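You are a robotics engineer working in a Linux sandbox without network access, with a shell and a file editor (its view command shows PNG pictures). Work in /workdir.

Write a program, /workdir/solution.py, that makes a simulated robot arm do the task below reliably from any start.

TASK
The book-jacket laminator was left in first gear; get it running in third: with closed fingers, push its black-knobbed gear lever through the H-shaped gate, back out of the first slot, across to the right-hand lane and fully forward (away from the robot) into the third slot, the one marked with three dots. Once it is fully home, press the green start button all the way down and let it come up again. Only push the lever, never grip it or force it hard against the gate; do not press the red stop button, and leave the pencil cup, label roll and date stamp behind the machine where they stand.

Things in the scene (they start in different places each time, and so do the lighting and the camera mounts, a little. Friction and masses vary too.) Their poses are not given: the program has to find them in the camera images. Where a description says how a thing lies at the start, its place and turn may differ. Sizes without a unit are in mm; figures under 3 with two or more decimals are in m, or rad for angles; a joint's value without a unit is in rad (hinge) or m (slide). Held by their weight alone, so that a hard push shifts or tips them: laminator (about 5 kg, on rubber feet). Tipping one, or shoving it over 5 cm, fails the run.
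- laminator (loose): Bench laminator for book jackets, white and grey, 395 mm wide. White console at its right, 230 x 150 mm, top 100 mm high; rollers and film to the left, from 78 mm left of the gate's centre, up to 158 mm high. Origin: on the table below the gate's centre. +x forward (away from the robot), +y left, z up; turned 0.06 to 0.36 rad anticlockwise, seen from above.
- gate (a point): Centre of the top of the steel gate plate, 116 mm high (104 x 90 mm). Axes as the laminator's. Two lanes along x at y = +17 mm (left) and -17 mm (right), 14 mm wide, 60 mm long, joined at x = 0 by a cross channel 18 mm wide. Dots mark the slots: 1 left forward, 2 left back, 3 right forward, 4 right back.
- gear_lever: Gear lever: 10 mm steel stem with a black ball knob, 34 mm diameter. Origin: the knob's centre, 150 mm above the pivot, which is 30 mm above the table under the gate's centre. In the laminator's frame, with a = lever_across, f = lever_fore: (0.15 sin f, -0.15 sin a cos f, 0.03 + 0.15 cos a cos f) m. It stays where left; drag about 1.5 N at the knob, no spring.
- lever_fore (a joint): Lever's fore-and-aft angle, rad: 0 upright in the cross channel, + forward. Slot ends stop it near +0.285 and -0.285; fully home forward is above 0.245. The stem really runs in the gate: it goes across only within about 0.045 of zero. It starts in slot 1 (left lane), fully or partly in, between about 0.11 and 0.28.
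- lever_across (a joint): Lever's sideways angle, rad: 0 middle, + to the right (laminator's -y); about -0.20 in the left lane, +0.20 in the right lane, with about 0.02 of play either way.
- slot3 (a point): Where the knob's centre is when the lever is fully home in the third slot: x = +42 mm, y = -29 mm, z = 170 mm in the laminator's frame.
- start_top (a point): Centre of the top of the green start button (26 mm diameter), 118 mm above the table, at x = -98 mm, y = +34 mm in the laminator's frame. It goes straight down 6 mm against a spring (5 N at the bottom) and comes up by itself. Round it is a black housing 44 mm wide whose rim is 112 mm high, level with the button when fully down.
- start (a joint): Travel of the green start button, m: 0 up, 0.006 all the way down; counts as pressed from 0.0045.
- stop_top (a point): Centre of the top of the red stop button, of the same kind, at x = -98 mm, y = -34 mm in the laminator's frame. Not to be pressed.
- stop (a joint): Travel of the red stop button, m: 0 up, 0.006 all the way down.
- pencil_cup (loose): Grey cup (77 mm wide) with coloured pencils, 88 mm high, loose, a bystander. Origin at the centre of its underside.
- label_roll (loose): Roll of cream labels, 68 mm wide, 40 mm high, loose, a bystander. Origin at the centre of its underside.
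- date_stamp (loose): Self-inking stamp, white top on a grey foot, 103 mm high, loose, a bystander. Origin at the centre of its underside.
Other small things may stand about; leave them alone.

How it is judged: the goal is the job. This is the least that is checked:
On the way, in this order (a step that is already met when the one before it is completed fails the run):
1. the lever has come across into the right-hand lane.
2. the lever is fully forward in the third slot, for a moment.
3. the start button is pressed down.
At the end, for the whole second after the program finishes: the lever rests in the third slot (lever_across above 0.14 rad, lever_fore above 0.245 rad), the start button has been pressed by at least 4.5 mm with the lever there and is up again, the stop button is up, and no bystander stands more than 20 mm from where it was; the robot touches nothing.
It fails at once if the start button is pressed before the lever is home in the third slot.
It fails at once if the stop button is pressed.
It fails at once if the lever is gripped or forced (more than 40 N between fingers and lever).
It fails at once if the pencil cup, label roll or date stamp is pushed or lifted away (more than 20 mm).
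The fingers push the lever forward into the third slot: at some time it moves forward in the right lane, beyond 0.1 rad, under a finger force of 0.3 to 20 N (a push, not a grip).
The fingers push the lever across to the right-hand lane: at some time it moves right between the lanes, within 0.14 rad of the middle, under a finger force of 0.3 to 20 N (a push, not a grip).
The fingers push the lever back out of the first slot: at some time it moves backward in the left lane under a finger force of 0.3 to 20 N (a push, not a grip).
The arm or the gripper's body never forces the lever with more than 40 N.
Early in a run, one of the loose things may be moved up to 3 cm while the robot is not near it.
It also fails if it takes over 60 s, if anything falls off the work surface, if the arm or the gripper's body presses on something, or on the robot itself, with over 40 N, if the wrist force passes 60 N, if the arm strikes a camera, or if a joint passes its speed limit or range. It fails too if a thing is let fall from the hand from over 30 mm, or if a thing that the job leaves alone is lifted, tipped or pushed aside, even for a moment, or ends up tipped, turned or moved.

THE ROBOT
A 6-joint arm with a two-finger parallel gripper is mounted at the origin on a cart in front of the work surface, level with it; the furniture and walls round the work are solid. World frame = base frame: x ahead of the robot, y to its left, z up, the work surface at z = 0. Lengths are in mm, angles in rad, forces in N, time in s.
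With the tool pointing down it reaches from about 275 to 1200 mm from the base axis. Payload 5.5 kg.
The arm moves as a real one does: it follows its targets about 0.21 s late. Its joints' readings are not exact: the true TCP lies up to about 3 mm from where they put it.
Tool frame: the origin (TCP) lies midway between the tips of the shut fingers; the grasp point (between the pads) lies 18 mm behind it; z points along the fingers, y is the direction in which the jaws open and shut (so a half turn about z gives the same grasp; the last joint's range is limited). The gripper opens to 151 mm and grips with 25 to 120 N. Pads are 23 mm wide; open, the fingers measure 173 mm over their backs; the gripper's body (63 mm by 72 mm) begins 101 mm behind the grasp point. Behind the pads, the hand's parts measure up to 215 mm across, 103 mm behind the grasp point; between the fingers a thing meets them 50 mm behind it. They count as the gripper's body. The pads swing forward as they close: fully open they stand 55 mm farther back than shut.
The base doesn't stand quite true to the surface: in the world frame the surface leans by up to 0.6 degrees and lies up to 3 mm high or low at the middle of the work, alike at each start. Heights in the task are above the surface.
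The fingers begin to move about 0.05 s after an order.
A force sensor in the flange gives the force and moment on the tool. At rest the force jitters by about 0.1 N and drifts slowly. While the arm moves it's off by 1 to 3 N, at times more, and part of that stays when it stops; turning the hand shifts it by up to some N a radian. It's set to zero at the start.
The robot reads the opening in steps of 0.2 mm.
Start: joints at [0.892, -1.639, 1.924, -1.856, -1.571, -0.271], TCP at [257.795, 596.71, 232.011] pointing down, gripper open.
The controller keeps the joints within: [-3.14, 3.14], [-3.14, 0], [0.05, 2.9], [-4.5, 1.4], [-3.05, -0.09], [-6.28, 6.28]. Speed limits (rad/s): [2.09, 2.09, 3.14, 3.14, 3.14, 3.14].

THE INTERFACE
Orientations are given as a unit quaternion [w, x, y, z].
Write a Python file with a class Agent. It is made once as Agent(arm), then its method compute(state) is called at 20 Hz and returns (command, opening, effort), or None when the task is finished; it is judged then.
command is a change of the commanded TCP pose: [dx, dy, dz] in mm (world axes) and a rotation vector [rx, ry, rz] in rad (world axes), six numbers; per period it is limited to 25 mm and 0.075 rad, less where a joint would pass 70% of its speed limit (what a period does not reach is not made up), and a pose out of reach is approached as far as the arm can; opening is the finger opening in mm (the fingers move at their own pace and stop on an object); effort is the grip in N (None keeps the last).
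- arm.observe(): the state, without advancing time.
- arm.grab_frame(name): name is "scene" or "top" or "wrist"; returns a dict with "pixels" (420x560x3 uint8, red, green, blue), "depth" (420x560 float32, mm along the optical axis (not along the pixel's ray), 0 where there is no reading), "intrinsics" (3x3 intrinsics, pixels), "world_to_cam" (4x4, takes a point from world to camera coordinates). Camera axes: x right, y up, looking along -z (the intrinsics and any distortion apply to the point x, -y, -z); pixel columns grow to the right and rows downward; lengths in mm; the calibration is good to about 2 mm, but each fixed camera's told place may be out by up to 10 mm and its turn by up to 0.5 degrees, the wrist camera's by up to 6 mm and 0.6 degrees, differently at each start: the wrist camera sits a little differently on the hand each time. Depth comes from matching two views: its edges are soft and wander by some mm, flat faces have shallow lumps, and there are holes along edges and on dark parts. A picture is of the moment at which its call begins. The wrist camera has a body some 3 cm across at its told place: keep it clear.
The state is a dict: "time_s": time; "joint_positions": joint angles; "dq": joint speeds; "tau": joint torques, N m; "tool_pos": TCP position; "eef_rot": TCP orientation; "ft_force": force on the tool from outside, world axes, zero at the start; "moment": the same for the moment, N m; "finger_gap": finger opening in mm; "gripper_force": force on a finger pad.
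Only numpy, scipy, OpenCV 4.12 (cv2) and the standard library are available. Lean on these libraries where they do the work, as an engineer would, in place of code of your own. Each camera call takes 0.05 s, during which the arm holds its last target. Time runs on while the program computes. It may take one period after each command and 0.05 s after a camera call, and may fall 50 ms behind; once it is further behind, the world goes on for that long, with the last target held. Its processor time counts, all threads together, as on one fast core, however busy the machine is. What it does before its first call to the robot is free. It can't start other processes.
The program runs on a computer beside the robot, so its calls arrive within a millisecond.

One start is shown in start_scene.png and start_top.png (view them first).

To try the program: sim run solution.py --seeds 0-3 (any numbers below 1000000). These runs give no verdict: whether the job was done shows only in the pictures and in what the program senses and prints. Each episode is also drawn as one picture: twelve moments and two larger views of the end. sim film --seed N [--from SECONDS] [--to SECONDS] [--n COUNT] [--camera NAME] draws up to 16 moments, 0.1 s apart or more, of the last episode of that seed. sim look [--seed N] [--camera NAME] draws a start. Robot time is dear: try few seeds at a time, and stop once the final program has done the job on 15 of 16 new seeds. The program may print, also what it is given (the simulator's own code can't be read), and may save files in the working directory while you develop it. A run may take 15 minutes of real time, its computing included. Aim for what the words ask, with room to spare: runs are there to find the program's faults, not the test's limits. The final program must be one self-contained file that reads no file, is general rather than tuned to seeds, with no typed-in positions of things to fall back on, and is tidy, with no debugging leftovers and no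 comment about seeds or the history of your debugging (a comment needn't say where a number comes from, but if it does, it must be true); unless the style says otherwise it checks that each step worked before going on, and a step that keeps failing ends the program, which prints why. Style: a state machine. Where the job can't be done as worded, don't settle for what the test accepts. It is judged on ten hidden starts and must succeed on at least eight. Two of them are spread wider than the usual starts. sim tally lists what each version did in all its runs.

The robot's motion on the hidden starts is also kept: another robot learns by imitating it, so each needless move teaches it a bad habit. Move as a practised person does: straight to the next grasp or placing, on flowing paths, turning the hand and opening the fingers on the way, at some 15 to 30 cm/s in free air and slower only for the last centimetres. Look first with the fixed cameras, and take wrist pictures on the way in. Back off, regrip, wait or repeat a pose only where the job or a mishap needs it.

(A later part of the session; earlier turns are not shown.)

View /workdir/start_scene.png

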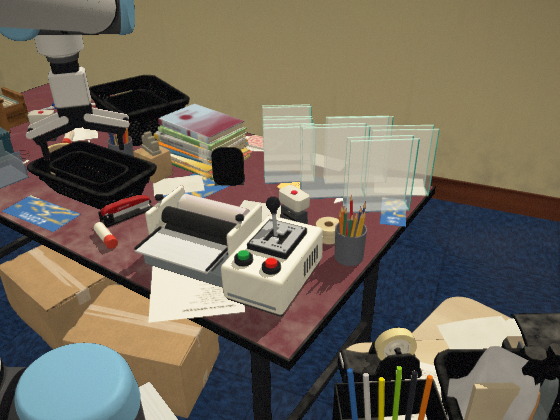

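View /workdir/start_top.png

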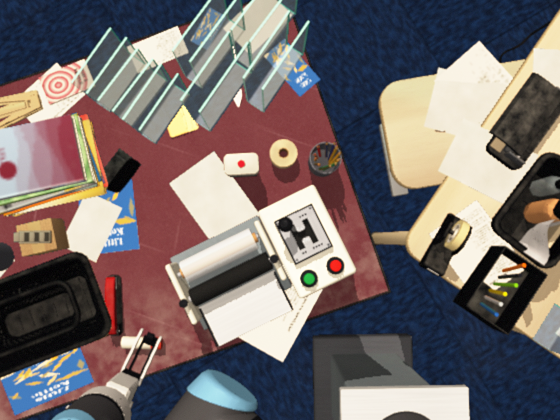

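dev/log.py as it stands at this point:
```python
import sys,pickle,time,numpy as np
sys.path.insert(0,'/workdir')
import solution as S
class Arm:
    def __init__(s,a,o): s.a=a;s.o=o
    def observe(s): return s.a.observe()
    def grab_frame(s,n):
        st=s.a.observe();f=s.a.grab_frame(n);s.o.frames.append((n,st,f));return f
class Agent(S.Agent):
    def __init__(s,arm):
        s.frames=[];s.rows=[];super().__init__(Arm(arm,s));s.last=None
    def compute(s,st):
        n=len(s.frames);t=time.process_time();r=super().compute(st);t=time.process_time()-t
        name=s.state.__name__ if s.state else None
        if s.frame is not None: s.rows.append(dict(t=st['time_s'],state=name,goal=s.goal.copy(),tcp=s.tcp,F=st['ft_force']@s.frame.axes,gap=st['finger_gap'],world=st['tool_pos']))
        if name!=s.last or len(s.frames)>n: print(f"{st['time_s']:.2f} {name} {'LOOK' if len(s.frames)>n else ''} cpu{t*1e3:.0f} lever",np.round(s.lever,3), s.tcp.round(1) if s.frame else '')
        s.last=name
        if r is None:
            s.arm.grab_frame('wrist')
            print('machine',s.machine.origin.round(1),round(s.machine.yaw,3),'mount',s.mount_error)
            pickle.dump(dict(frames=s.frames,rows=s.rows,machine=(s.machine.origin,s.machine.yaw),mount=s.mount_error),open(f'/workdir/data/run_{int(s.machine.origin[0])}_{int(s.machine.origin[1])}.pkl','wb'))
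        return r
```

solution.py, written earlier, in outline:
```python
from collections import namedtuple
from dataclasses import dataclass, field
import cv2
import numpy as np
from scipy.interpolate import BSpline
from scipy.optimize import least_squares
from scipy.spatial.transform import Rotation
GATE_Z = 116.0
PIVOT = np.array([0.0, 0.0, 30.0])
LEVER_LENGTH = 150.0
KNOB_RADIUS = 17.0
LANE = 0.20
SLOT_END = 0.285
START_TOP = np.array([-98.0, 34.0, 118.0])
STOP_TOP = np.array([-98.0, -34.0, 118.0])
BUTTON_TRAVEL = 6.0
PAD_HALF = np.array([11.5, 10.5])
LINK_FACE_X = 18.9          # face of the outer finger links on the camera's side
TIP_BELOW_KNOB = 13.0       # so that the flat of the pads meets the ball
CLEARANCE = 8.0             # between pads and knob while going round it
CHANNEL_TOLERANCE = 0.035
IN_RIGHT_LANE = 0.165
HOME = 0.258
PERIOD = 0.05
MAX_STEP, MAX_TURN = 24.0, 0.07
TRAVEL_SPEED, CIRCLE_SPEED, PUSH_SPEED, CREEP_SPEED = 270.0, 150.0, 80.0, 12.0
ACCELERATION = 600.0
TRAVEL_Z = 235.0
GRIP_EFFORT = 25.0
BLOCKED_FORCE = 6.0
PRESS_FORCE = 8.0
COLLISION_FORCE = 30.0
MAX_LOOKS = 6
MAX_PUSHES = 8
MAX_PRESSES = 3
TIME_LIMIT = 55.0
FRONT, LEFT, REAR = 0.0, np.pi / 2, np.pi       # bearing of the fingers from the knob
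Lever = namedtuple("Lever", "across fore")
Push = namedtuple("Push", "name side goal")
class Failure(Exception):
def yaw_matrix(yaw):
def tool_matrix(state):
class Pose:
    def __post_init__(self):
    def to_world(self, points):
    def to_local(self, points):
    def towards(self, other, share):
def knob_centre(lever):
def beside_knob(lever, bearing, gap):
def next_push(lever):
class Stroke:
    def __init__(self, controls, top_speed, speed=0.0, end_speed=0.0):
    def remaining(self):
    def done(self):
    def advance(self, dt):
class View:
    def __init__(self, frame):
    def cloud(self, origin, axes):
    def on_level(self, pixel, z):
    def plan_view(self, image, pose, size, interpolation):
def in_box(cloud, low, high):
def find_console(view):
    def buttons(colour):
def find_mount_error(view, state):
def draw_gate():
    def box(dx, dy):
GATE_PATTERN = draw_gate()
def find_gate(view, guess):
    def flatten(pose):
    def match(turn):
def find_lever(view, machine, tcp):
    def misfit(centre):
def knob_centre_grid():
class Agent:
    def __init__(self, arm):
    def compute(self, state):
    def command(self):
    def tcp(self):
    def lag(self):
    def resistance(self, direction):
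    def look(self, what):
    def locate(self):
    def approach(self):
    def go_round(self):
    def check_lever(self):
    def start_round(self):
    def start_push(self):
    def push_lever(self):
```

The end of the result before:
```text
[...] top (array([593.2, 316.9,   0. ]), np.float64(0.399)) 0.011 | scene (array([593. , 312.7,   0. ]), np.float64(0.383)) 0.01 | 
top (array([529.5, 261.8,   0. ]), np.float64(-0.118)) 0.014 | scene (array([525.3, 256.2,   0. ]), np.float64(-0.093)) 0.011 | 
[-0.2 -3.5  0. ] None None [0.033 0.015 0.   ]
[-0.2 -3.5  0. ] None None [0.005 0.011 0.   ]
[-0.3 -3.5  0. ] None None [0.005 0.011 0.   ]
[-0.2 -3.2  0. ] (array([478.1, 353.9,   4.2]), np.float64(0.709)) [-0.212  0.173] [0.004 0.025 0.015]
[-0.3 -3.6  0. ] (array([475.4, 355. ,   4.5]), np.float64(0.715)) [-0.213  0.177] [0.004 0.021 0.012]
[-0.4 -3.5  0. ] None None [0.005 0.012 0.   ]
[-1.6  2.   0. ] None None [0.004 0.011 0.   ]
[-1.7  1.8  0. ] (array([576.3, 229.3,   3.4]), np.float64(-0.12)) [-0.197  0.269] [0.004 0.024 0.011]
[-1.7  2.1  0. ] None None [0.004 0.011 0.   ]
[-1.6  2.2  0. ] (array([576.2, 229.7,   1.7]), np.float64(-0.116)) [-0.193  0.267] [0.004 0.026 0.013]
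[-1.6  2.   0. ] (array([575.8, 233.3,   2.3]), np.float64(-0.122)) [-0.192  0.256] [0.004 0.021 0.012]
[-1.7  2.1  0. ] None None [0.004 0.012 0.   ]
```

```bash
cd /workdir; sim run dev/log.py --seeds 0-1; cat > dev/rows.py <<'E'
import pickle,sys,numpy as np
np.set_printoptions(precision=1,suppress=True,floatmode='fixed')
d=pickle.load(open(sys.argv[1],'rb'))
for r in d['rows']: print(f"{r['t']:.2f}",r['state'],r['goal'],r['tcp'],r['F'],round(r['gap']))
E
python3 dev/rows.py $(ls data/run_* | tail -1)
```

```text
seed 0: ran (12.84 s, 0.14 s of it while the program computed)
  peaks (forces smoothed over 0.04 s; joint_speed as a share of its limit): {'wrist_N': 29.3, 'joint_speed': 0.23}
  printed:
    0.00 approach LOOK cpu355 lever [-0.2    0.285] [-369.4  319.5  232. ]
    2.19 go_round LOOK cpu147 lever [-0.191  0.258] [ 33.4 133.1 229.7]
    2.99 push_lever  cpu0 lever [-0.191  0.258] [ 82.6  40.5 177.8]
    4.19 go_round  cpu0 lever [-0.191  0.   ] [ 29.1  28.6 164.5]
    4.84 check_lever  cpu0 lever [-0.191  0.   ] [ 17.9  58.2 164.3]
    4.99 push_lever LOOK cpu403 lever [-0.197 -0.018] [  6.2  62.5 164.3]
    6.44 go_round  cpu0 lever [ 0.205 -0.018] [ -2.6  -2.5 164. ]
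    7.09 check_lever  cpu0 lever [ 0.205 -0.018] [-33. -13. 164.]
    7.24 push_lever LOOK cpu234 lever [ 0.196 -0.011] [-37.4 -24.5 163.9]
    8.49 check_lever  cpu0 lever [0.2   0.285] [ 13.1 -28.6 158.2]
    8.54 go_to_button LOOK cpu131 lever [0.194 0.262] [ 13.3 -28.6 158.1]
    9.49 press  cpu0 lever [0.194 0.262] [-87.1  26.1 142.3]
    10.64 release  cpu0 lever [0.194 0.262] [-97.8  34.  115.5]
    Third gear is in and the start button has been pressed.
    11.49 None  cpu0 lever [0.194 0.262] [-97.7  34.1 163.8]
    machine [576.2 233.3   0. ] -0.123 mount [-1.64703941  2.12103909  0.        ]
seed 1: ran (11.68 s, 0.23 s of it while the program computed)
  peaks (forces smoothed over 0.04 s; joint_speed as a share of its limit): {'wrist_N': 29.62, 'joint_speed': 0.19}
  printed:
    0.00 approach LOOK cpu450 lever [-0.2    0.285] [-13.6 312.5 232. ]
    1.33 go_round LOOK cpu55 lever [-0.221  0.171] [ 47.3 140.6 229.8]
    2.08 push_lever  cpu0 lever [-0.221  0.171] [ 70.8  45.1 179.5]
    3.08 go_round  cpu0 lever [-0.221  0.   ] [ 29.2  32.8 163.6]
    3.73 check_lever  cpu0 lever [-0.221  0.   ] [ 17.8  62.5 163.4]
    3.88 push_lever LOOK cpu115 lever [-0.216 -0.008] [  6.2  66.7 163.5]
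    5.33 go_round  cpu0 lever [ 0.205 -0.008] [ -1.1  -2.3 164. ]
    5.98 check_lever  cpu0 lever [ 0.205 -0.008] [-31.4 -13.  164. ]
    6.13 push_lever LOOK cpu510 lever [ 0.198 -0.012] [-35.8 -24.5 163.9]
    7.33 check_lever  cpu0 lever [0.2   0.285] [ 12.9 -28.6 158.2]
    7.38 go_to_button LOOK cpu53 lever [0.196 0.26 ] [ 13.2 -28.6 158.2]
    8.33 press  cpu0 lever [0.196 0.26 ] [-87.2  25.9 142.5]
    9.48 release  cpu1 lever [0.196 0.26 ] [-97.8  33.7 115.6]
    Third gear is in and the start button has been pressed.
    10.33 None  cpu0 lever [0.196 0.26 ] [-97.6  33.7 163.9]
    machine [475.8 356.2   0. ] 0.704 mount [-0.26315498 -3.4343377   0.        ]
seed 0 drawn, picture: /workdir/pics/film_10_0.png
seed 1 drawn, picture: /workdir/pics/film_10_1.png
2 run
0.00 approach [-368.0  319.0  232.0] [-369.4  319.5  232.0] [0.0 0.0 0.0] 151
0.24 approach [-359.5  316.0  232.2] [-369.4  319.5  232.0] [-0.0  0.0  0.1] 151
0.29 approach [-353.9  314.0  232.3] [-369.3  319.5  232.0] [-0.2 -0.1 -0.1] 146
0.34 approach [-346.8  311.4  232.4] [-368.3  319.1  232.0] [-1.8  0.5  0.1] 141
0.39 approach [-338.3  308.4  232.6] [-365.8  318.2  232.1] [-1.6  0.4  0.3] 134
0.44 approach [-328.5  304.8  232.8] [-362.0  316.9  232.2] [-1.4  0.2  0.1] 127
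0.49 approach [-317.2  300.7  233.0] [-357.1  315.2  232.3] [-1.2  0.8 -0.0] 119
0.54 approach [-304.5  296.0  233.2] [-350.9  313.0  232.4] [-1.6  0.4 -0.7] 110
0.59 approach [-291.9  291.3  233.4] [-343.6  310.5  232.5] [-2.0  0.8 -0.8] 100
0.64 approach [-279.2  286.6  233.6] [-335.0  307.4  232.7] [-1.4  1.2  0.2] 90
0.69 approach [-266.6  281.8  233.8] [-325.1  303.9  232.9] [-1.6  0.7 -0.3] 81
0.74 approach [-254.0  277.0  234.0] [-314.3  300.1  233.0] [-1.4 -0.0 -0.5] 73
0.79 approach [-241.4  272.1  234.1] [-302.9  296.0  233.2] [-0.4  0.7 -0.7] 65
0.84 approach [-228.9  267.2  234.3] [-291.0  291.6  233.4] [ 0.3 -0.3 -0.4] 56
0.89 approach [-216.3  262.2  234.4] [-278.8  287.1  233.6] [ 0.5 -0.2 -1.1] 49
0.94 approach [-203.8  257.2  234.5] [-266.5  282.5  233.8] [ 0.8 -0.9 -0.6] 41
0.99 approach [-191.3  252.1  234.6] [-254.1  277.7  234.0] [ 1.4  0.3 -0.5] 32
1.04 approach [-178.8  246.9  234.7] [-241.6  272.9  234.1] [1.7 0.3 0.4] 24
1.09 approach [-166.4  241.7  234.7] [-229.1  268.0  234.3] [ 2.0 -0.2 -0.0] 17
1.14 approach [-154.0  236.4  234.8] [-216.6  263.1  234.4] [ 2.7  0.0 -0.1] 9
1.19 approach [-141.6  231.0  234.8] [-204.1  258.0  234.5] [ 3.2 -0.7 -0.1] 1
1.24 approach [-129.2  225.5  234.8] [-191.7  252.9  234.6] [ 2.7 -0.3 -0.1] 0
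1.29 approach [-116.9  220.0  234.7] [-179.2  247.8  234.7] [ 3.1 -1.7 -0.1] 0
1.34 approach [-104.7  214.3  234.7] [-166.8  242.5  234.7] [ 3.9 -1.1 -1.1] 0
1.39 approach [-92.5 208.5 234.6] [-154.4  237.2  234.8] [ 4.4 -0.9 -0.5] 0
1.44 approach [-80.3 202.6 234.5] [-142.0  231.8  234.8] [ 5.3 -2.7 -0.2] 0
1.49 approach [-68.3 196.6 234.3] [-129.7  226.3  234.8] [ 5.8 -1.7  0.1] 0
1.54 approach [-56.3 190.4 234.1] [-117.4  220.8  234.8] [ 5.6 -2.0 -0.2] 0
1.59 approach [-44.3 184.1 233.8] [-105.2  215.1  234.7] [ 5.8 -2.2  0.4] 0
1.64 approach [-32.5 177.5 233.5] [-93.0 209.3 234.6] [ 7.1 -3.2  1.2] 0
1.69 approach [-20.8 170.8 233.2] [-80.8 203.4 234.5] [ 6.7 -4.0 -0.5] 0
1.74 approach [ -9.3 163.8 232.7] [-68.8 197.3 234.3] [ 7.4 -3.6  0.2] 0
1.79 approach [  2.0 156.5 232.2] [-56.8 191.1 234.1] [ 6.5 -4.0 -0.5] 0
1.84 approach [ 13.1 148.8 231.5] [-44.9 184.7 233.8] [ 7.4 -4.7 -0.2] 0
1.89 approach [ 23.9 140.7 230.8] [-33.1 178.1 233.5] [ 8.5 -4.7  0.3] 0
1.94 approach [ 33.9 132.4 229.8] [-21.5 171.2 233.1] [ 8.7 -5.1 -0.3] 0
1.99 approach [ 42.3 124.4 228.9] [-10.0 164.1 232.6] [ 8.0 -5.1  0.1] 0
2.04 approach [ 49.0 117.0 227.8] [  1.2 156.7 232.0] [ 8.8 -5.5 -0.3] 0
2.09 approach [ 54.2 110.2 226.8] [ 12.0 149.0 231.3] [ 8.5 -6.0 -0.3] 0
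2.14 approach [ 57.9 104.3 225.8] [ 22.0 141.2 230.5] [ 8.3 -5.8  0.1] 0
2.19 go_round [ 60.0 100.0 225.0] [ 33.4 133.1 229.7] [ 8.5 -6.8 -0.1] 0
2.29 go_round [ 67.1  87.8 220.0] [ 50.6 118.4 227.8] [ 9.5 -7.3 -0.1] 0
2.34 go_round [ 70.3  81.8 216.8] [ 55.6 112.9 227.0] [ 9.5 -6.7 -0.3] 0
2.39 go_round [ 73.2  75.9 213.2] [ 59.3 107.6 226.0] [ 8.2 -6.3  0.2] 0
2.44 go_round [ 75.8  70.1 209.2] [ 62.6 101.5 224.3] [ 8.2 -6.1  0.1] 0
2.49 go_round [ 78.2  64.5 204.8] [ 65.6  95.1 222.0] [ 7.9 -7.2 -0.2] 0
2.54 go_round [ 80.1  59.1 200.0] [ 68.4  88.8 219.2] [ 7.5 -7.1  0.4] 0
2.59 go_round [ 81.8  53.8 194.9] [ 71.1  82.7 215.9] [ 8.0 -7.0  0.2] 0
2.64 go_round [ 83.0  48.8 189.5] [ 73.6  76.7 212.3] [ 8.5 -6.9  0.2] 0
2.69 go_round [ 83.7  44.0 183.8] [ 75.9  70.9 208.3] [ 8.1 -7.1  0.2] 0
2.74 go_round [ 84.0  39.4 177.9] [ 78.0  65.3 203.9] [ 8.5 -6.5 -0.3] 0
2.79 go_round [ 83.5  35.1 171.8] [ 79.8  59.9 199.3] [ 8.7 -6.7  0.1] 0
2.84 go_round [ 82.0  31.4 166.1] [ 81.2  54.7 194.2] [ 8.6 -7.2  0.3] 0
2.89 go_round [ 79.7  28.9 161.9] [ 82.2  49.7 188.9] [ 8.8 -7.6  0.6] 0
2.94 go_round [ 76.7  27.8 159.7] [ 82.7  44.9 183.3] [ 9.4 -6.6  0.3] 0
2.99 push_lever [ 70.9  27.7 159.9] [ 82.6  40.5 177.8] [ 8.7 -7.8 -0.2] 0
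3.04 push_lever [ 67.0  27.8 160.3] [ 81.7  36.7 172.6] [ 9.0 -7.2  0.1] 0
3.09 push_lever [ 63.0  27.9 160.9] [ 79.8  33.7 168.3] [ 9.2 -6.8 -0.7] 0
3.14 push_lever [ 59.0  28.0 161.4] [ 77.1  31.6 165.3] [ 8.9 -7.8 -0.7] 0
3.19 push_lever [ 55.1  28.1 161.9] [ 73.8  30.2 163.5] [ 8.8 -7.7 -0.5] 0
3.24 push_lever [ 51.1  28.2 162.4] [ 70.3  29.3 162.4] [ 8.8 -7.3 -0.2] 0
3.29 push_lever [ 47.1  28.3 163.0] [ 66.9  28.9 162.2] [11.5 -6.8  1.6] 0
3.34 push_lever [ 43.2  28.4 163.4] [ 63.3  28.6 162.3] [11.2 -7.3  1.5] 0
3.39 push_lever [ 39.5  28.4 163.7] [ 59.5  28.5 162.4] [10.8 -7.2  1.8] 0
3.44 push_lever [ 36.8  28.5 163.9] [ 55.6  28.4 162.7] [10.7 -7.1  1.8] 0
3.49 push_lever [ 34.7  28.5 164.0] [ 51.7  28.4 163.1] [10.5 -6.6  1.4] 0
3.54 push_lever [ 33.1  28.5 164.1] [ 47.9  28.5 163.4] [10.7 -7.1  0.9] 0
3.59 push_lever [ 32.0  28.5 164.1] [ 44.4  28.5 163.7] [10.2 -6.7  1.2] 0
3.64 push_lever [ 31.1  28.5 164.2] [ 41.3  28.5 163.9] [10.1 -7.3  0.7] 0
3.69 push_lever [ 30.5  28.5 164.2] [ 38.7  28.6 164.1] [10.1 -7.1  1.2] 0
3.74 push_lever [ 29.9  28.5 164.2] [ 36.6  28.6 164.2] [ 9.9 -7.2  1.2] 0
3.79 push_lever [ 29.3  28.5 164.2] [ 34.8  28.6 164.3] [10.2 -7.2  1.4] 0
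3.84 push_lever [ 28.7  28.5 164.3] [ 33.5  28.6 164.4] [10.1 -7.2  1.4] 0
3.89 push_lever [ 28.5  28.5 164.3] [ 32.3  28.6 164.4] [10.3 -7.0  1.0] 0
3.94 push_lever [ 28.5  28.5 164.3] [ 31.4  28.6 164.5] [ 9.9 -6.8  0.9] 0
3.99 push_lever [ 28.5  28.5 164.3] [ 30.6  28.6 164.5] [10.0 -6.6  1.4] 0
4.04 push_lever [ 28.5  28.5 164.3] [ 30.0  28.6 164.5] [10.1 -6.7  1.4] 0
4.09 push_lever [ 28.5  28.5 164.3] [ 29.6  28.6 164.5] [10.0 -6.6  1.2] 0
4.14 push_lever [ 28.5  28.5 164.3] [ 29.3  28.6 164.5] [10.0 -7.1  1.1] 0
4.19 go_round [ 28.5  28.5 164.3] [ 29.1  28.6 164.5] [10.0 -6.9  1.1] 0
4.24 go_round [ 30.0  28.6 164.3] [ 29.0  28.6 164.5] [10.2 -6.9  1.5] 0
4.29 go_round [ 32.9  29.5 164.3] [ 28.9  28.6 164.5] [10.1 -6.8  1.1] 0
4.34 go_round [ 35.5  33.0 164.3] [ 29.0  28.6 164.5] [ 9.8 -7.0  1.0] 0
4.39 go_round [ 35.5  38.9 164.3] [ 29.5  28.7 164.5] [ 8.7 -7.4  0.4] 0
4.44 go_round [ 34.2  46.3 164.3] [ 30.4  29.2 164.4] [ 8.2 -7.8 -0.2] 0
4.49 go_round [ 31.6  53.3 164.3] [ 31.8  30.5 164.3] [ 8.4 -7.9 -0.2] 0
4.54 go_round [ 26.4  58.6 164.3] [ 32.9  33.3 164.3] [ 8.8 -8.0 -0.2] 0
4.59 go_round [ 19.5  61.4 164.3] [ 33.3  37.3 164.3] [ 9.2 -8.0 -0.4] 0
4.64 go_round [ 12.6  62.8 164.3] [ 32.7  42.2 164.3] [ 9.8 -7.7 -0.2] 0
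4.69 go_round [  7.2  63.4 164.3] [ 30.7  47.3 164.3] [ 9.4 -7.5  0.2] 0
4.74 go_round [  3.2  63.8 164.3] [ 27.3  51.8 164.3] [ 9.4 -7.1 -0.1] 0
4.79 go_round [  0.8  64.0 164.3] [ 22.8  55.5 164.2] [ 8.6 -6.8 -0.3] 0
4.84 check_lever [  0.0  64.0 164.3] [ 17.9  58.2 164.3] [ 8.5 -6.7  0.1] 0
4.89 check_lever [  0.0  64.0 164.3] [ 13.2  60.2 164.2] [ 8.3 -6.6 -0.1] 0
4.94 check_lever [  0.0  64.0 164.3] [  9.2  61.6 164.3] [ 8.1 -6.6  0.1] 0
4.99 push_lever [ -0.3  61.6 164.5] [  6.2  62.5 164.3] [ 8.3 -7.1  0.1] 0
5.09 push_lever [ -1.2  53.7 165.2] [  2.5  63.5 164.3] [ 8.2 -6.9 -0.3] 0
5.14 push_lever [ -1.6  49.7 165.5] [  1.6  63.5 164.3] [ 8.2 -6.7 -0.6] 0
5.19 push_lever [ -1.9  45.8 165.8] [  0.9  62.4 164.4] [ 8.3 -6.5 -0.0] 0
5.24 push_lever [ -2.2  41.8 166.1] [  0.2  60.0 164.6] [ 8.6 -6.6 -0.1] 0
5.29 push_lever [ -2.5  37.8 166.3] [ -0.4  56.8 164.9] [ 8.6 -6.7 -0.2] 0
5.34 push_lever [ -2.6  33.8 166.5] [ -0.8  53.4 165.2] [ 8.6 -4.1  1.8] 0
5.39 push_lever [ -2.7  29.8 166.6] [ -1.1  49.8 165.7] [ 8.7 -4.1  1.4] 0
5.44 push_lever [ -2.7  25.8 166.6] [ -1.4  45.9 166.0] [ 8.5 -4.7  1.9] 0
5.49 push_lever [ -2.7  21.8 166.5] [ -1.7  42.0 166.3] [ 8.9 -5.0  1.8] 0
5.54 push_lever [ -2.7  17.8 166.3] [ -2.0  38.1 166.5] [ 8.7 -4.8  1.5] 0
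5.59 push_lever [ -2.7  13.8 166.0] [ -2.1  34.1 166.6] [ 7.8 -4.6  1.6] 0
5.64 push_lever [ -2.7   9.8 165.6] [ -2.2  30.1 166.7] [ 8.2 -4.9  1.4] 0
5.69 push_lever [ -2.7   6.6 165.2] [ -2.3  26.1 166.6] [ 8.5 -5.1  1.7] 0
5.74 push_lever [ -2.7   4.2 164.9] [ -2.4  22.1 166.5] [ 8.8 -5.1  1.9] 0
5.79 push_lever [ -2.7   2.4 164.6] [ -2.4  18.2 166.3] [ 8.7 -5.6  1.6] 0
5.84 push_lever [ -2.7   1.0 164.4] [ -2.4  14.5 166.0] [ 8.9 -5.6  1.1] 0
5.89 push_lever [ -2.7   0.0 164.3] [ -2.5  11.2 165.7] [ 8.4 -6.0  1.4] 0
5.94 push_lever [ -2.7  -0.7 164.2] [ -2.5   8.3 165.4] [ 8.8 -5.7  1.0] 0
5.99 push_lever [ -2.7  -1.3 164.1] [ -2.5   5.9 165.2] [ 8.6 -5.0  1.0] 0
6.04 push_lever [ -2.7  -1.9 164.0] [ -2.5   4.0 164.9] [ 8.5 -5.6  1.1] 0
6.09 push_lever [ -2.7  -2.5 163.9] [ -2.5   2.4 164.7] [ 8.6 -5.3  0.8] 0
6.14 push_lever [ -2.7  -3.0 163.8] [ -2.6   1.2 164.6] [ 8.3 -5.4  1.1] 0
6.19 push_lever [ -2.7  -3.0 163.8] [ -2.6   0.2 164.4] [ 8.5 -5.7  0.8] 0
6.24 push_lever [ -2.7  -3.0 163.8] [ -2.6  -0.7 164.3] [ 8.2 -5.4  0.8] 0
6.29 push_lever [ -2.7  -3.0 163.8] [ -2.6  -1.4 164.2] [ 8.3 -5.9  1.0] 0
6.34 push_lever [ -2.7  -3.0 163.8] [ -2.6  -1.9 164.1] [ 8.6 -5.5  0.9] 0
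6.39 push_lever [ -2.7  -3.0 163.8] [ -2.6  -2.3 164.1] [ 8.6 -5.7  1.1] 0
6.44 go_round [ -2.7  -3.0 163.8] [ -2.6  -2.5 164.0] [ 8.4 -5.3  1.0] 0
6.49 go_round [ -2.8  -1.5 163.8] [ -2.6  -2.6 164.0] [ 8.5 -5.4  0.9] 0
6.54 go_round [ -3.6   1.3 163.8] [ -2.6  -2.7 164.0] [ 8.4 -5.5  1.2] 0
6.59 go_round [ -7.2   3.9 163.8] [ -2.7  -2.6 164.0] [ 8.4 -5.6  0.9] 0
6.64 go_round [-13.1   4.0 163.8] [ -2.7  -2.1 164.0] [ 8.9 -6.8  0.6] 0
6.69 go_round [-20.5   2.8 163.8] [ -3.2  -1.1 163.9] [ 9.4 -7.0  0.1] 0
6.74 go_round [-27.6   0.5 163.8] [ -4.6   0.2 163.9] [ 9.3 -6.9  0.0] 0
6.79 go_round [-33.3  -4.4 163.8] [ -7.4   1.3 163.9] [ 9.4 -6.9 -0.2] 0
6.84 go_round [-36.4 -11.2 163.8] [-11.5   1.7 163.9] [ 9.5 -6.5 -0.1] 0
6.89 go_round [-37.8 -18.0 163.8] [-16.6   1.2 163.8] [ 8.9 -6.3  0.8] 0
6.94 go_round [-38.6 -23.4 163.8] [-21.7  -0.7 163.9] [ 8.2 -5.9  0.1] 0
6.99 go_round [-38.9 -27.3 163.8] [-26.4  -4.0 163.9] [ 8.2 -6.1 -0.0] 0
7.04 go_round [-39.1 -29.8 163.8] [-30.1  -8.3 164.0] [ 7.8 -6.6  0.3] 0
7.09 check_lever [-39.2 -30.5 163.8] [-33.0 -13.0 164.0] [ 7.4 -6.5  0.2] 0
7.14 check_lever [-39.2 -30.5 163.8] [-34.9 -17.6 164.0] [ 7.9 -7.0  0.6] 0
7.19 check_lever [-39.2 -30.5 163.8] [-36.4 -21.5 164.0] [ 8.2 -7.2  0.2] 0
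7.24 push_lever [-36.7 -30.4 163.8] [-37.4 -24.5 163.9] [ 8.6 -7.1 -0.6] 0
7.34 push_lever [-28.8 -29.9 163.8] [-38.4 -28.0 163.9] [ 8.5 -7.5 -0.2] 0
7.39 push_lever [-24.8 -29.7 163.7] [-38.5 -28.9 163.9] [ 7.7 -7.2  0.2] 0
7.44 push_lever [-20.8 -29.6 163.5] [-37.6 -29.4 163.9] [ 6.9 -7.0 -0.3] 0
7.49 push_lever [-16.8 -29.4 163.4] [-35.2 -29.6 163.8] [ 7.6 -6.8  0.3] 0
7.54 push_lever [-12.8 -29.3 163.0] [-31.9 -29.7 163.8] [ 7.9 -6.4 -0.1] 0
7.59 push_lever [ -8.8 -29.2 162.6] [-28.4 -29.7 163.8] [ 8.0 -7.0 -0.3] 0
7.64 push_lever [ -4.9 -29.2 162.0] [-24.7 -29.6 163.6] [ 6.2 -7.4  1.2] 0
7.69 push_lever [ -0.9 -29.1 161.3] [-20.9 -29.5 163.5] [ 6.2 -7.2  1.5] 0
7.74 push_lever [  2.8 -29.0 160.6] [-16.9 -29.4 163.2] [ 6.2 -7.2  1.4] 0
7.79 push_lever [  5.5 -28.9 160.0] [-13.0 -29.3 162.8] [ 6.5 -7.2  1.2] 0
7.84 push_lever [  7.5 -28.8 159.6] [ -9.1 -29.2 162.4] [ 6.7 -7.4  1.5] 0
7.89 push_lever [  9.1 -28.8 159.2] [ -5.3 -29.2 161.9] [ 7.0 -7.2  1.4] 0
7.94 push_lever [ 10.2 -28.7 158.9] [ -1.8 -29.1 161.3] [ 6.7 -7.4  1.2] 0
7.99 push_lever [ 11.1 -28.7 158.7] [  1.2 -29.0 160.8] [ 6.6 -7.9  1.0] 0
8.04 push_lever [ 11.7 -28.7 158.6] [  3.8 -28.9 160.3] [ 7.0 -7.1  0.9] 0
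8.09 push_lever [ 12.3 -28.6 158.4] [  5.9 -28.9 159.8] [ 7.0 -7.0  1.2] 0
8.14 push_lever [ 12.9 -28.6 158.3] [  7.6 -28.8 159.4] [ 6.8 -7.4  1.2] 0
8.19 push_lever [ 13.5 -28.6 158.1] [  9.0 -28.8 159.1] [ 7.0 -7.3  1.3] 0
8.24 push_lever [ 13.7 -28.6 158.1] [ 10.1 -28.7 158.9] [ 6.7 -7.5  1.4] 0
8.29 push_lever [ 13.7 -28.6 158.1] [ 11.1 -28.7 158.7] [ 6.8 -7.4  1.1] 0
8.34 push_lever [ 13.7 -28.6 158.1] [ 11.8 -28.7 158.5] [ 6.7 -7.6  1.7] 0
8.39 push_lever [ 13.7 -28.6 158.1] [ 12.4 -28.6 158.4] [ 6.7 -7.7  1.3] 0
8.44 push_lever [ 13.7 -28.6 158.1] [ 12.8 -28.6 158.2] [ 6.5 -7.5  1.2] 0
8.49 check_lever [ 13.7 -28.6 158.1] [ 13.1 -28.6 158.2] [ 7.1 -7.5  1.0] 0
8.54 go_to_button [ 13.7 -28.6 158.1] [ 13.3 -28.6 158.1] [ 7.0 -7.3  1.2] 0
8.64 go_to_button [  7.7 -28.2 158.8] [ 13.5 -28.6 158.1] [ 6.7 -7.5  1.0] 0
8.69 go_to_button [  3.3 -27.4 159.2] [ 13.5 -28.6 158.1] [ 6.9 -7.4  1.1] 0
8.74 go_to_button [ -2.5 -25.9 159.8] [ 13.1 -28.5 158.1] [ 8.6 -7.5  0.5] 0
8.79 go_to_button [ -9.6 -23.6 160.3] [ 11.5 -28.4 158.3] [ 9.4 -7.2 -0.1] 0
8.84 go_to_button [-17.9 -20.1 160.7] [  8.9 -28.1 158.6] [ 9.1 -7.3 -0.2] 0
8.89 go_to_button [-27.3 -15.5 160.9] [  5.2 -27.3 159.0] [ 9.2 -7.8 -0.1] 0
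8.94 go_to_button [-37.8  -9.7 160.7] [  0.4 -26.0 159.4] [ 8.9 -8.2 -0.2] 0
8.99 go_to_button [-49.2  -2.6 159.9] [ -5.5 -24.0 159.9] [ 9.3 -8.2  0.7] 0
9.04 go_to_button [-60.4   4.9 158.4] [-12.6 -21.1 160.2] [ 9.2 -8.1  0.4] 0
9.09 go_to_button [-70.7  12.3 155.9] [-20.7 -17.2 160.4] [ 8.9 -8.4  0.6] 0
9.14 go_to_button [-79.5  18.9 152.5] [-29.8 -12.3 160.3] [ 9.6 -7.8  0.8] 0
9.19 go_to_button [-86.6  24.5 148.3] [-39.5  -6.5 159.8] [ 9.1 -8.7  0.4] 0
9.24 go_to_button [-91.9  28.9 143.3] [-49.4  -0.3 158.6] [ 8.4 -7.2  0.2] 0
9.29 go_to_button [-95.4  31.8 138.0] [-59.0   6.1 156.7] [ 8.7 -7.2 -0.2] 0
9.34 go_to_button [-97.2  33.3 133.1] [-67.8  12.3 154.0] [ 8.4 -6.5  0.4] 0
9.39 go_to_button [-97.8  33.9 129.2] [-75.6  17.8 150.6] [ 6.8 -6.8  0.9] 0
9.44 go_to_button [-98.0  34.0 126.7] [-82.0  22.5 146.7] [ 7.2 -6.1  1.2] 0
9.49 press [-98.0  34.0 126.0] [-87.1  26.1 142.3] [ 7.1 -6.5  0.1] 0
9.54 press [-98.0  34.0 125.4] [-90.8  28.8 138.1] [ 7.8 -6.7 -0.7] 0
9.59 press [-98.0  34.0 124.8] [-93.3  30.6 134.5] [ 8.3 -6.8 -0.1] 0
9.64 press [-98.0  34.0 124.2] [-95.1  31.8 131.5] [ 8.7 -7.5 -0.2] 0
9.69 press [-98.0  34.0 123.6] [-96.2  32.6 129.4] [ 8.4 -7.0 -0.2] 0
9.74 press [-98.0  34.0 123.0] [-96.9  33.1 127.8] [ 8.1 -7.1 -0.1] 0
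9.79 press [-98.0  34.0 122.4] [-97.3  33.4 126.5] [ 8.1 -7.0  0.0] 0
9.84 press [-98.0  34.0 121.8] [-97.6  33.7 125.5] [ 8.5 -7.2  0.5] 0
9.89 press [-98.0  34.0 121.2] [-97.7  33.8 124.7] [ 8.1 -7.5  0.4] 0
9.94 press [-98.0  34.0 120.6] [-97.8  33.9 123.9] [ 8.4 -7.1  0.3] 0
9.99 press [-98.0  34.0 120.0] [-97.9  33.9 123.2] [ 8.1 -7.2  0.3] 0
10.04 press [-98.0  34.0 119.4] [-97.9  34.0 122.5] [ 8.0 -7.1  0.4] 0
10.09 press [-98.0  34.0 118.8] [-98.0  34.0 121.9] [ 8.1 -7.2  1.5] 0
10.14 press [-98.0  34.0 118.2] [-97.9  34.0 121.3] [ 7.7 -7.2  2.0] 0
10.19 press [-98.0  34.0 117.6] [-97.9  34.0 120.7] [ 7.8 -7.3  2.5] 0
10.24 press [-98.0  34.0 117.0] [-97.9  34.0 120.1] [ 7.5 -7.8  2.9] 0
10.29 press [-98.0  34.0 116.4] [-97.9  34.0 119.6] [ 7.5 -8.3  3.0] 0
10.34 press [-98.0  34.0 115.8] [-97.9  34.0 119.0] [ 7.3 -8.3  3.3] 0
10.39 press [-98.0  34.0 115.2] [-97.9  34.0 118.4] [ 7.1 -8.1  3.3] 0
10.44 press [-98.0  34.0 114.6] [-97.9  34.0 117.8] [ 6.8 -8.0  4.1] 0
10.49 press [-98.0  34.0 114.0] [-97.9  34.0 117.2] [ 6.7 -8.5  4.2] 0
10.54 press [-98.0  34.0 113.4] [-97.9  34.0 116.6] [ 6.7 -8.5  4.8] 0
10.59 press [-98.0  34.0 112.8] [-97.9  34.0 116.0] [ 6.6 -8.5  5.2] 0
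10.64 release [-97.8  34.0 115.5] [-97.8  34.0 115.5] [  2.2 -11.0  15.6] 0
10.69 release [-97.8  34.0 117.0] [-97.7  34.0 115.3] [ -3.3 -12.8  26.1] 0
10.74 release [-97.8  34.0 120.0] [-97.7  34.0 115.2] [ -5.1 -13.6  28.2] 0
10.79 release [-97.8  34.0 124.5] [-97.7  34.0 115.5] [ -1.5 -12.0  18.4] 0
10.84 release [-97.8  34.0 130.5] [-97.8  34.0 116.0] [ 5.6 -8.8  4.2] 0
10.89 release [-97.8  34.0 138.0] [-97.9  33.9 117.2] [ 7.0 -8.3  3.5] 0
10.94 release [-97.8  34.0 145.5] [-97.9  33.9 119.6] [ 7.7 -7.8  1.2] 0
10.99 release [-97.8  34.0 152.6] [-97.9  33.9 123.1] [ 8.2 -7.0 -1.5] 0
11.04 release [-97.8  34.0 158.1] [-98.0  33.9 127.7] [ 8.5 -7.4 -0.9] 0
11.09 release [-97.8  34.0 162.1] [-97.9  33.9 133.3] [ 8.4 -7.6 -0.9] 0
11.14 release [-97.8  34.0 164.6] [-97.8  34.0 139.3] [ 7.6 -7.3 -0.0] 0
11.19 release [-97.8  34.0 165.5] [-97.6  34.0 145.3] [ 7.8 -6.8 -0.3] 0
11.24 release [-97.8  34.0 165.5] [-97.5  34.1 150.8] [ 8.2 -6.9  0.0] 0
11.29 release [-97.8  34.0 165.5] [-97.5  34.1 155.4] [ 7.9 -7.4  0.3] 0
11.34 release [-97.8  34.0 165.5] [-97.5  34.1 158.9] [ 8.1 -6.8  0.2] 0
11.39 release [-97.8  34.0 165.5] [-97.5  34.1 161.3] [ 8.3 -7.1  0.4] 0
11.44 release [-97.8  34.0 165.5] [-97.6  34.1 162.8] [ 8.4 -7.3 -0.4] 0
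11.49 None [-97.8  34.0 165.5] [-97.7  34.1 163.8] [ 8.2 -7.0 -0.4] 0
```

View /workdir/pics/film_10_0.png

```bash
cd /workdir; cat > dev/v4.py <<'E'
import sys,pickle,glob,time,numpy as np,cv2
sys.path.insert(0,'/workdir')
from solution import *
rows=[]
for fn in sorted(glob.glob('data/run*')):
    d=pickle.load(open(fn,'rb'));m=Pose(*d['machine']);r=[];print(fn)
    for n,st,f in d['frames']:
        if n!='wrist':continue
        v=View(f);e=find_mount_error(v,st);v.eye=v.eye-tool_matrix(st)@d['mount']
        g=find_gate(v,m);l=g and find_lever(v,g,st['tool_pos'])
        c=in_box(v.cloud(st['tool_pos'],tool_matrix(st)),(-6,-2.5,-60),(4,2.5,-25))
        print(e.round(1),g and (m.to_local(g.origin).round(1),round(g.yaw-m.yaw,3)),l and np.round(l,3),'crotch',len(c),np.percentile(c[:,2],[50,80]).round(1))
        r.append(cv2.resize(f['pixels'][90:370,170:450,::-1],(380,380)))
    rows.append(np.hstack(r[-5:]))
cv2.imwrite('pics/a.png',np.vstack(rows[:4]))
E
python3 dev/v4.py; python3 dev/rows.py $(ls data/run_* | head -1) | grep -E "press|release" | head -32
```

View /workdir/pics/a.png

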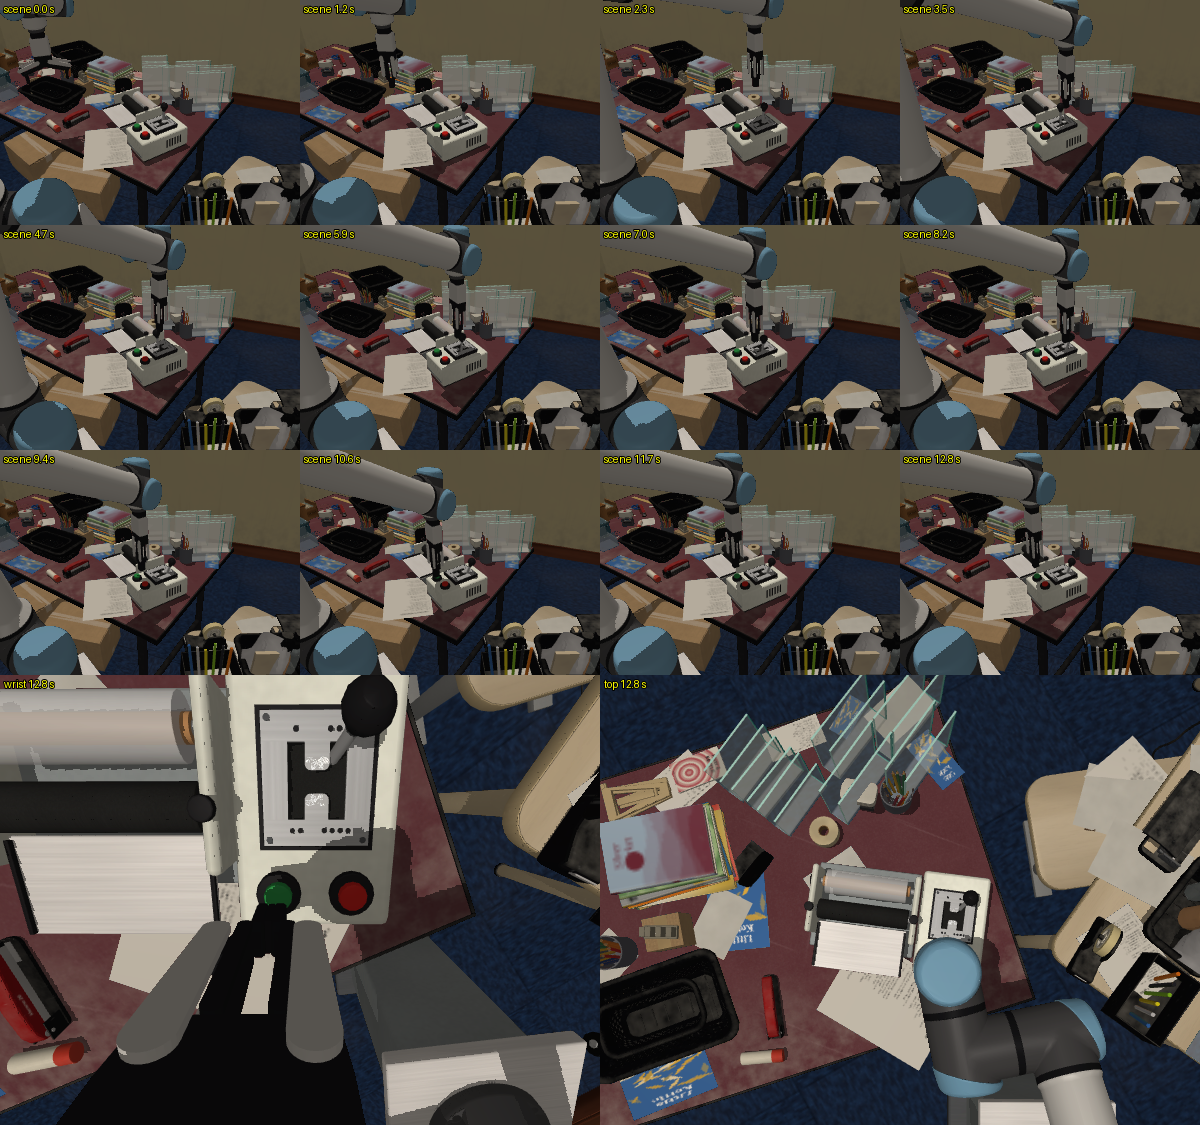

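```text
data/run_475_356.pkl
[-0.3 -3.4  0. ] (array([0. , 0. , 4.6]), np.float64(0.0)) [-0.221  0.171] crotch 100 [-39.1 -38.4]
[-0.3 -3.4  0. ] (array([-0.1, -0.4,  4.2]), np.float64(0.004)) [-0.219 -0.007] crotch 98 [-39.2 -38.4]
[-0.3 -3.5  0. ] (array([-0.8, -1.3,  3.9]), np.float64(0.01)) [ 0.189 -0.008] crotch 97 [-39.3 -38.5]
[-0.3 -3.4  0. ] None None crotch 99 [-39.4 -38.3]
[-0.2 -3.3  0. ] (array([-1.2, -0.4,  3.5]), np.float64(0.011)) [0.192 0.266] crotch 35 [-39.2 -38.4]
data/run_576_233.pkl
[-1.6  2.1  0. ] (array([-0. ,  0. ,  1.8]), np.float64(0.0)) [-0.192  0.259] crotch 94 [-39.2 -38.1]
[-1.6  2.4  0. ] (array([ 0.6, -0.4,  2.1]), np.float64(-0.0)) [-0.2   -0.021] crotch 75 [-39.1 -38.4]
[-1.6  2.1  0. ] (array([ 0.1, -0.6,  2.3]), np.float64(0.003)) [ 0.192 -0.011] crotch 91 [-39.5 -38.1]
[-1.7  2.   0. ] None None crotch 95 [-39.4 -38.3]
[-1.7  1.9  0. ] (array([ 0.1, -0.4,  1.8]), np.float64(0.002)) [0.195 0.267] crotch 96 [-39.3 -38.3]
8.33 press [-98.0  34.0 126.0] [-87.2  25.9 142.5] [-3.5  1.4  0.2] 0
8.38 press [-98.0  34.0 125.4] [-90.9  28.6 138.3] [-3.1  1.6  0.4] 0
8.43 press [-98.0  34.0 124.8] [-93.4  30.6 134.5] [-2.7  1.3 -0.6] 0
8.48 press [-98.0  34.0 124.2] [-95.1  31.8 131.7] [-2.5  1.0 -0.4] 0
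8.53 press [-98.0  34.0 123.6] [-96.2  32.6 129.4] [-2.9  1.2 -0.1] 0
8.58 press [-98.0  34.0 123.0] [-96.9  33.2 127.8] [-2.5  1.1 -0.1] 0
8.63 press [-98.0  34.0 122.4] [-97.3  33.5 126.5] [-2.6  1.3  0.4] 0
8.68 press [-98.0  34.0 121.8] [-97.6  33.7 125.5] [-2.5  0.9  0.1] 0
8.73 press [-98.0  34.0 121.2] [-97.7  33.8 124.7] [-2.3  0.7  0.0] 0
8.78 press [-98.0  34.0 120.6] [-97.8  33.9 123.9] [-2.3  1.0  0.1] 0
8.83 press [-98.0  34.0 120.0] [-97.9  33.9 123.2] [-2.6  1.0  0.6] 0
8.88 press [-98.0  34.0 119.4] [-97.9  33.9 122.5] [-2.7  0.9  0.5] 0
8.93 press [-98.0  34.0 118.8] [-98.0  34.0 121.9] [-2.9  0.9  1.6] 0
8.98 press [-98.0  34.0 118.2] [-97.9  33.9 121.3] [-3.1  1.1  2.0] 0
9.03 press [-98.0  34.0 117.6] [-97.9  33.9 120.8] [-3.2  0.4  2.3] 0
9.08 press [-98.0  34.0 117.0] [-97.9  33.9 120.2] [-3.4  0.4  2.7] 0
9.13 press [-98.0  34.0 116.4] [-97.9  33.9 119.6] [-3.7  0.6  3.2] 0
9.18 press [-98.0  34.0 115.8] [-97.9  33.9 119.0] [-3.6  0.2  3.6] 0
9.23 press [-98.0  34.0 115.2] [-97.9  33.9 118.4] [-3.6  0.5  4.0] 0
9.28 press [-98.0  34.0 114.6] [-97.9  33.9 117.8] [-3.7  0.7  4.1] 0
9.33 press [-98.0  34.0 114.0] [-97.9  33.9 117.2] [-4.0  0.6  4.6] 0
9.38 press [-98.0  34.0 113.4] [-97.8  33.9 116.7] [-4.6  0.6  4.8] 0
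9.43 press [-98.0  34.0 112.8] [-97.8  33.8 116.1] [-4.4  0.3  5.1] 0
9.48 release [-97.8  33.7 115.6] [-97.8  33.7 115.6] [-9.2  0.6 15.9] 0
9.53 release [-97.8  33.7 117.1] [-97.7  33.6 115.3] [-15.2   2.3  26.3] 0
9.58 release [-97.8  33.7 120.1] [-97.6  33.6 115.3] [-17.2   3.1  28.6] 0
9.63 release [-97.8  33.7 124.6] [-97.7  33.6 115.5] [-12.8   2.4  18.5] 0
9.68 release [-97.8  33.7 130.6] [-97.8  33.7 116.0] [-5.1  1.4  4.2] 0
9.73 release [-97.8  33.7 138.1] [-97.8  33.8 117.3] [-4.1  1.0  3.6] 0
9.78 release [-97.8  33.7 145.6] [-97.9  33.8 119.7] [-4.0  1.0  1.8] 0
9.83 release [-97.8  33.7 152.7] [-97.9  33.8 123.1] [-2.6  0.7 -1.0] 0
9.88 release [-97.8  33.7 158.2] [-97.9  33.8 127.8] [-2.6  0.8 -1.0] 0
```

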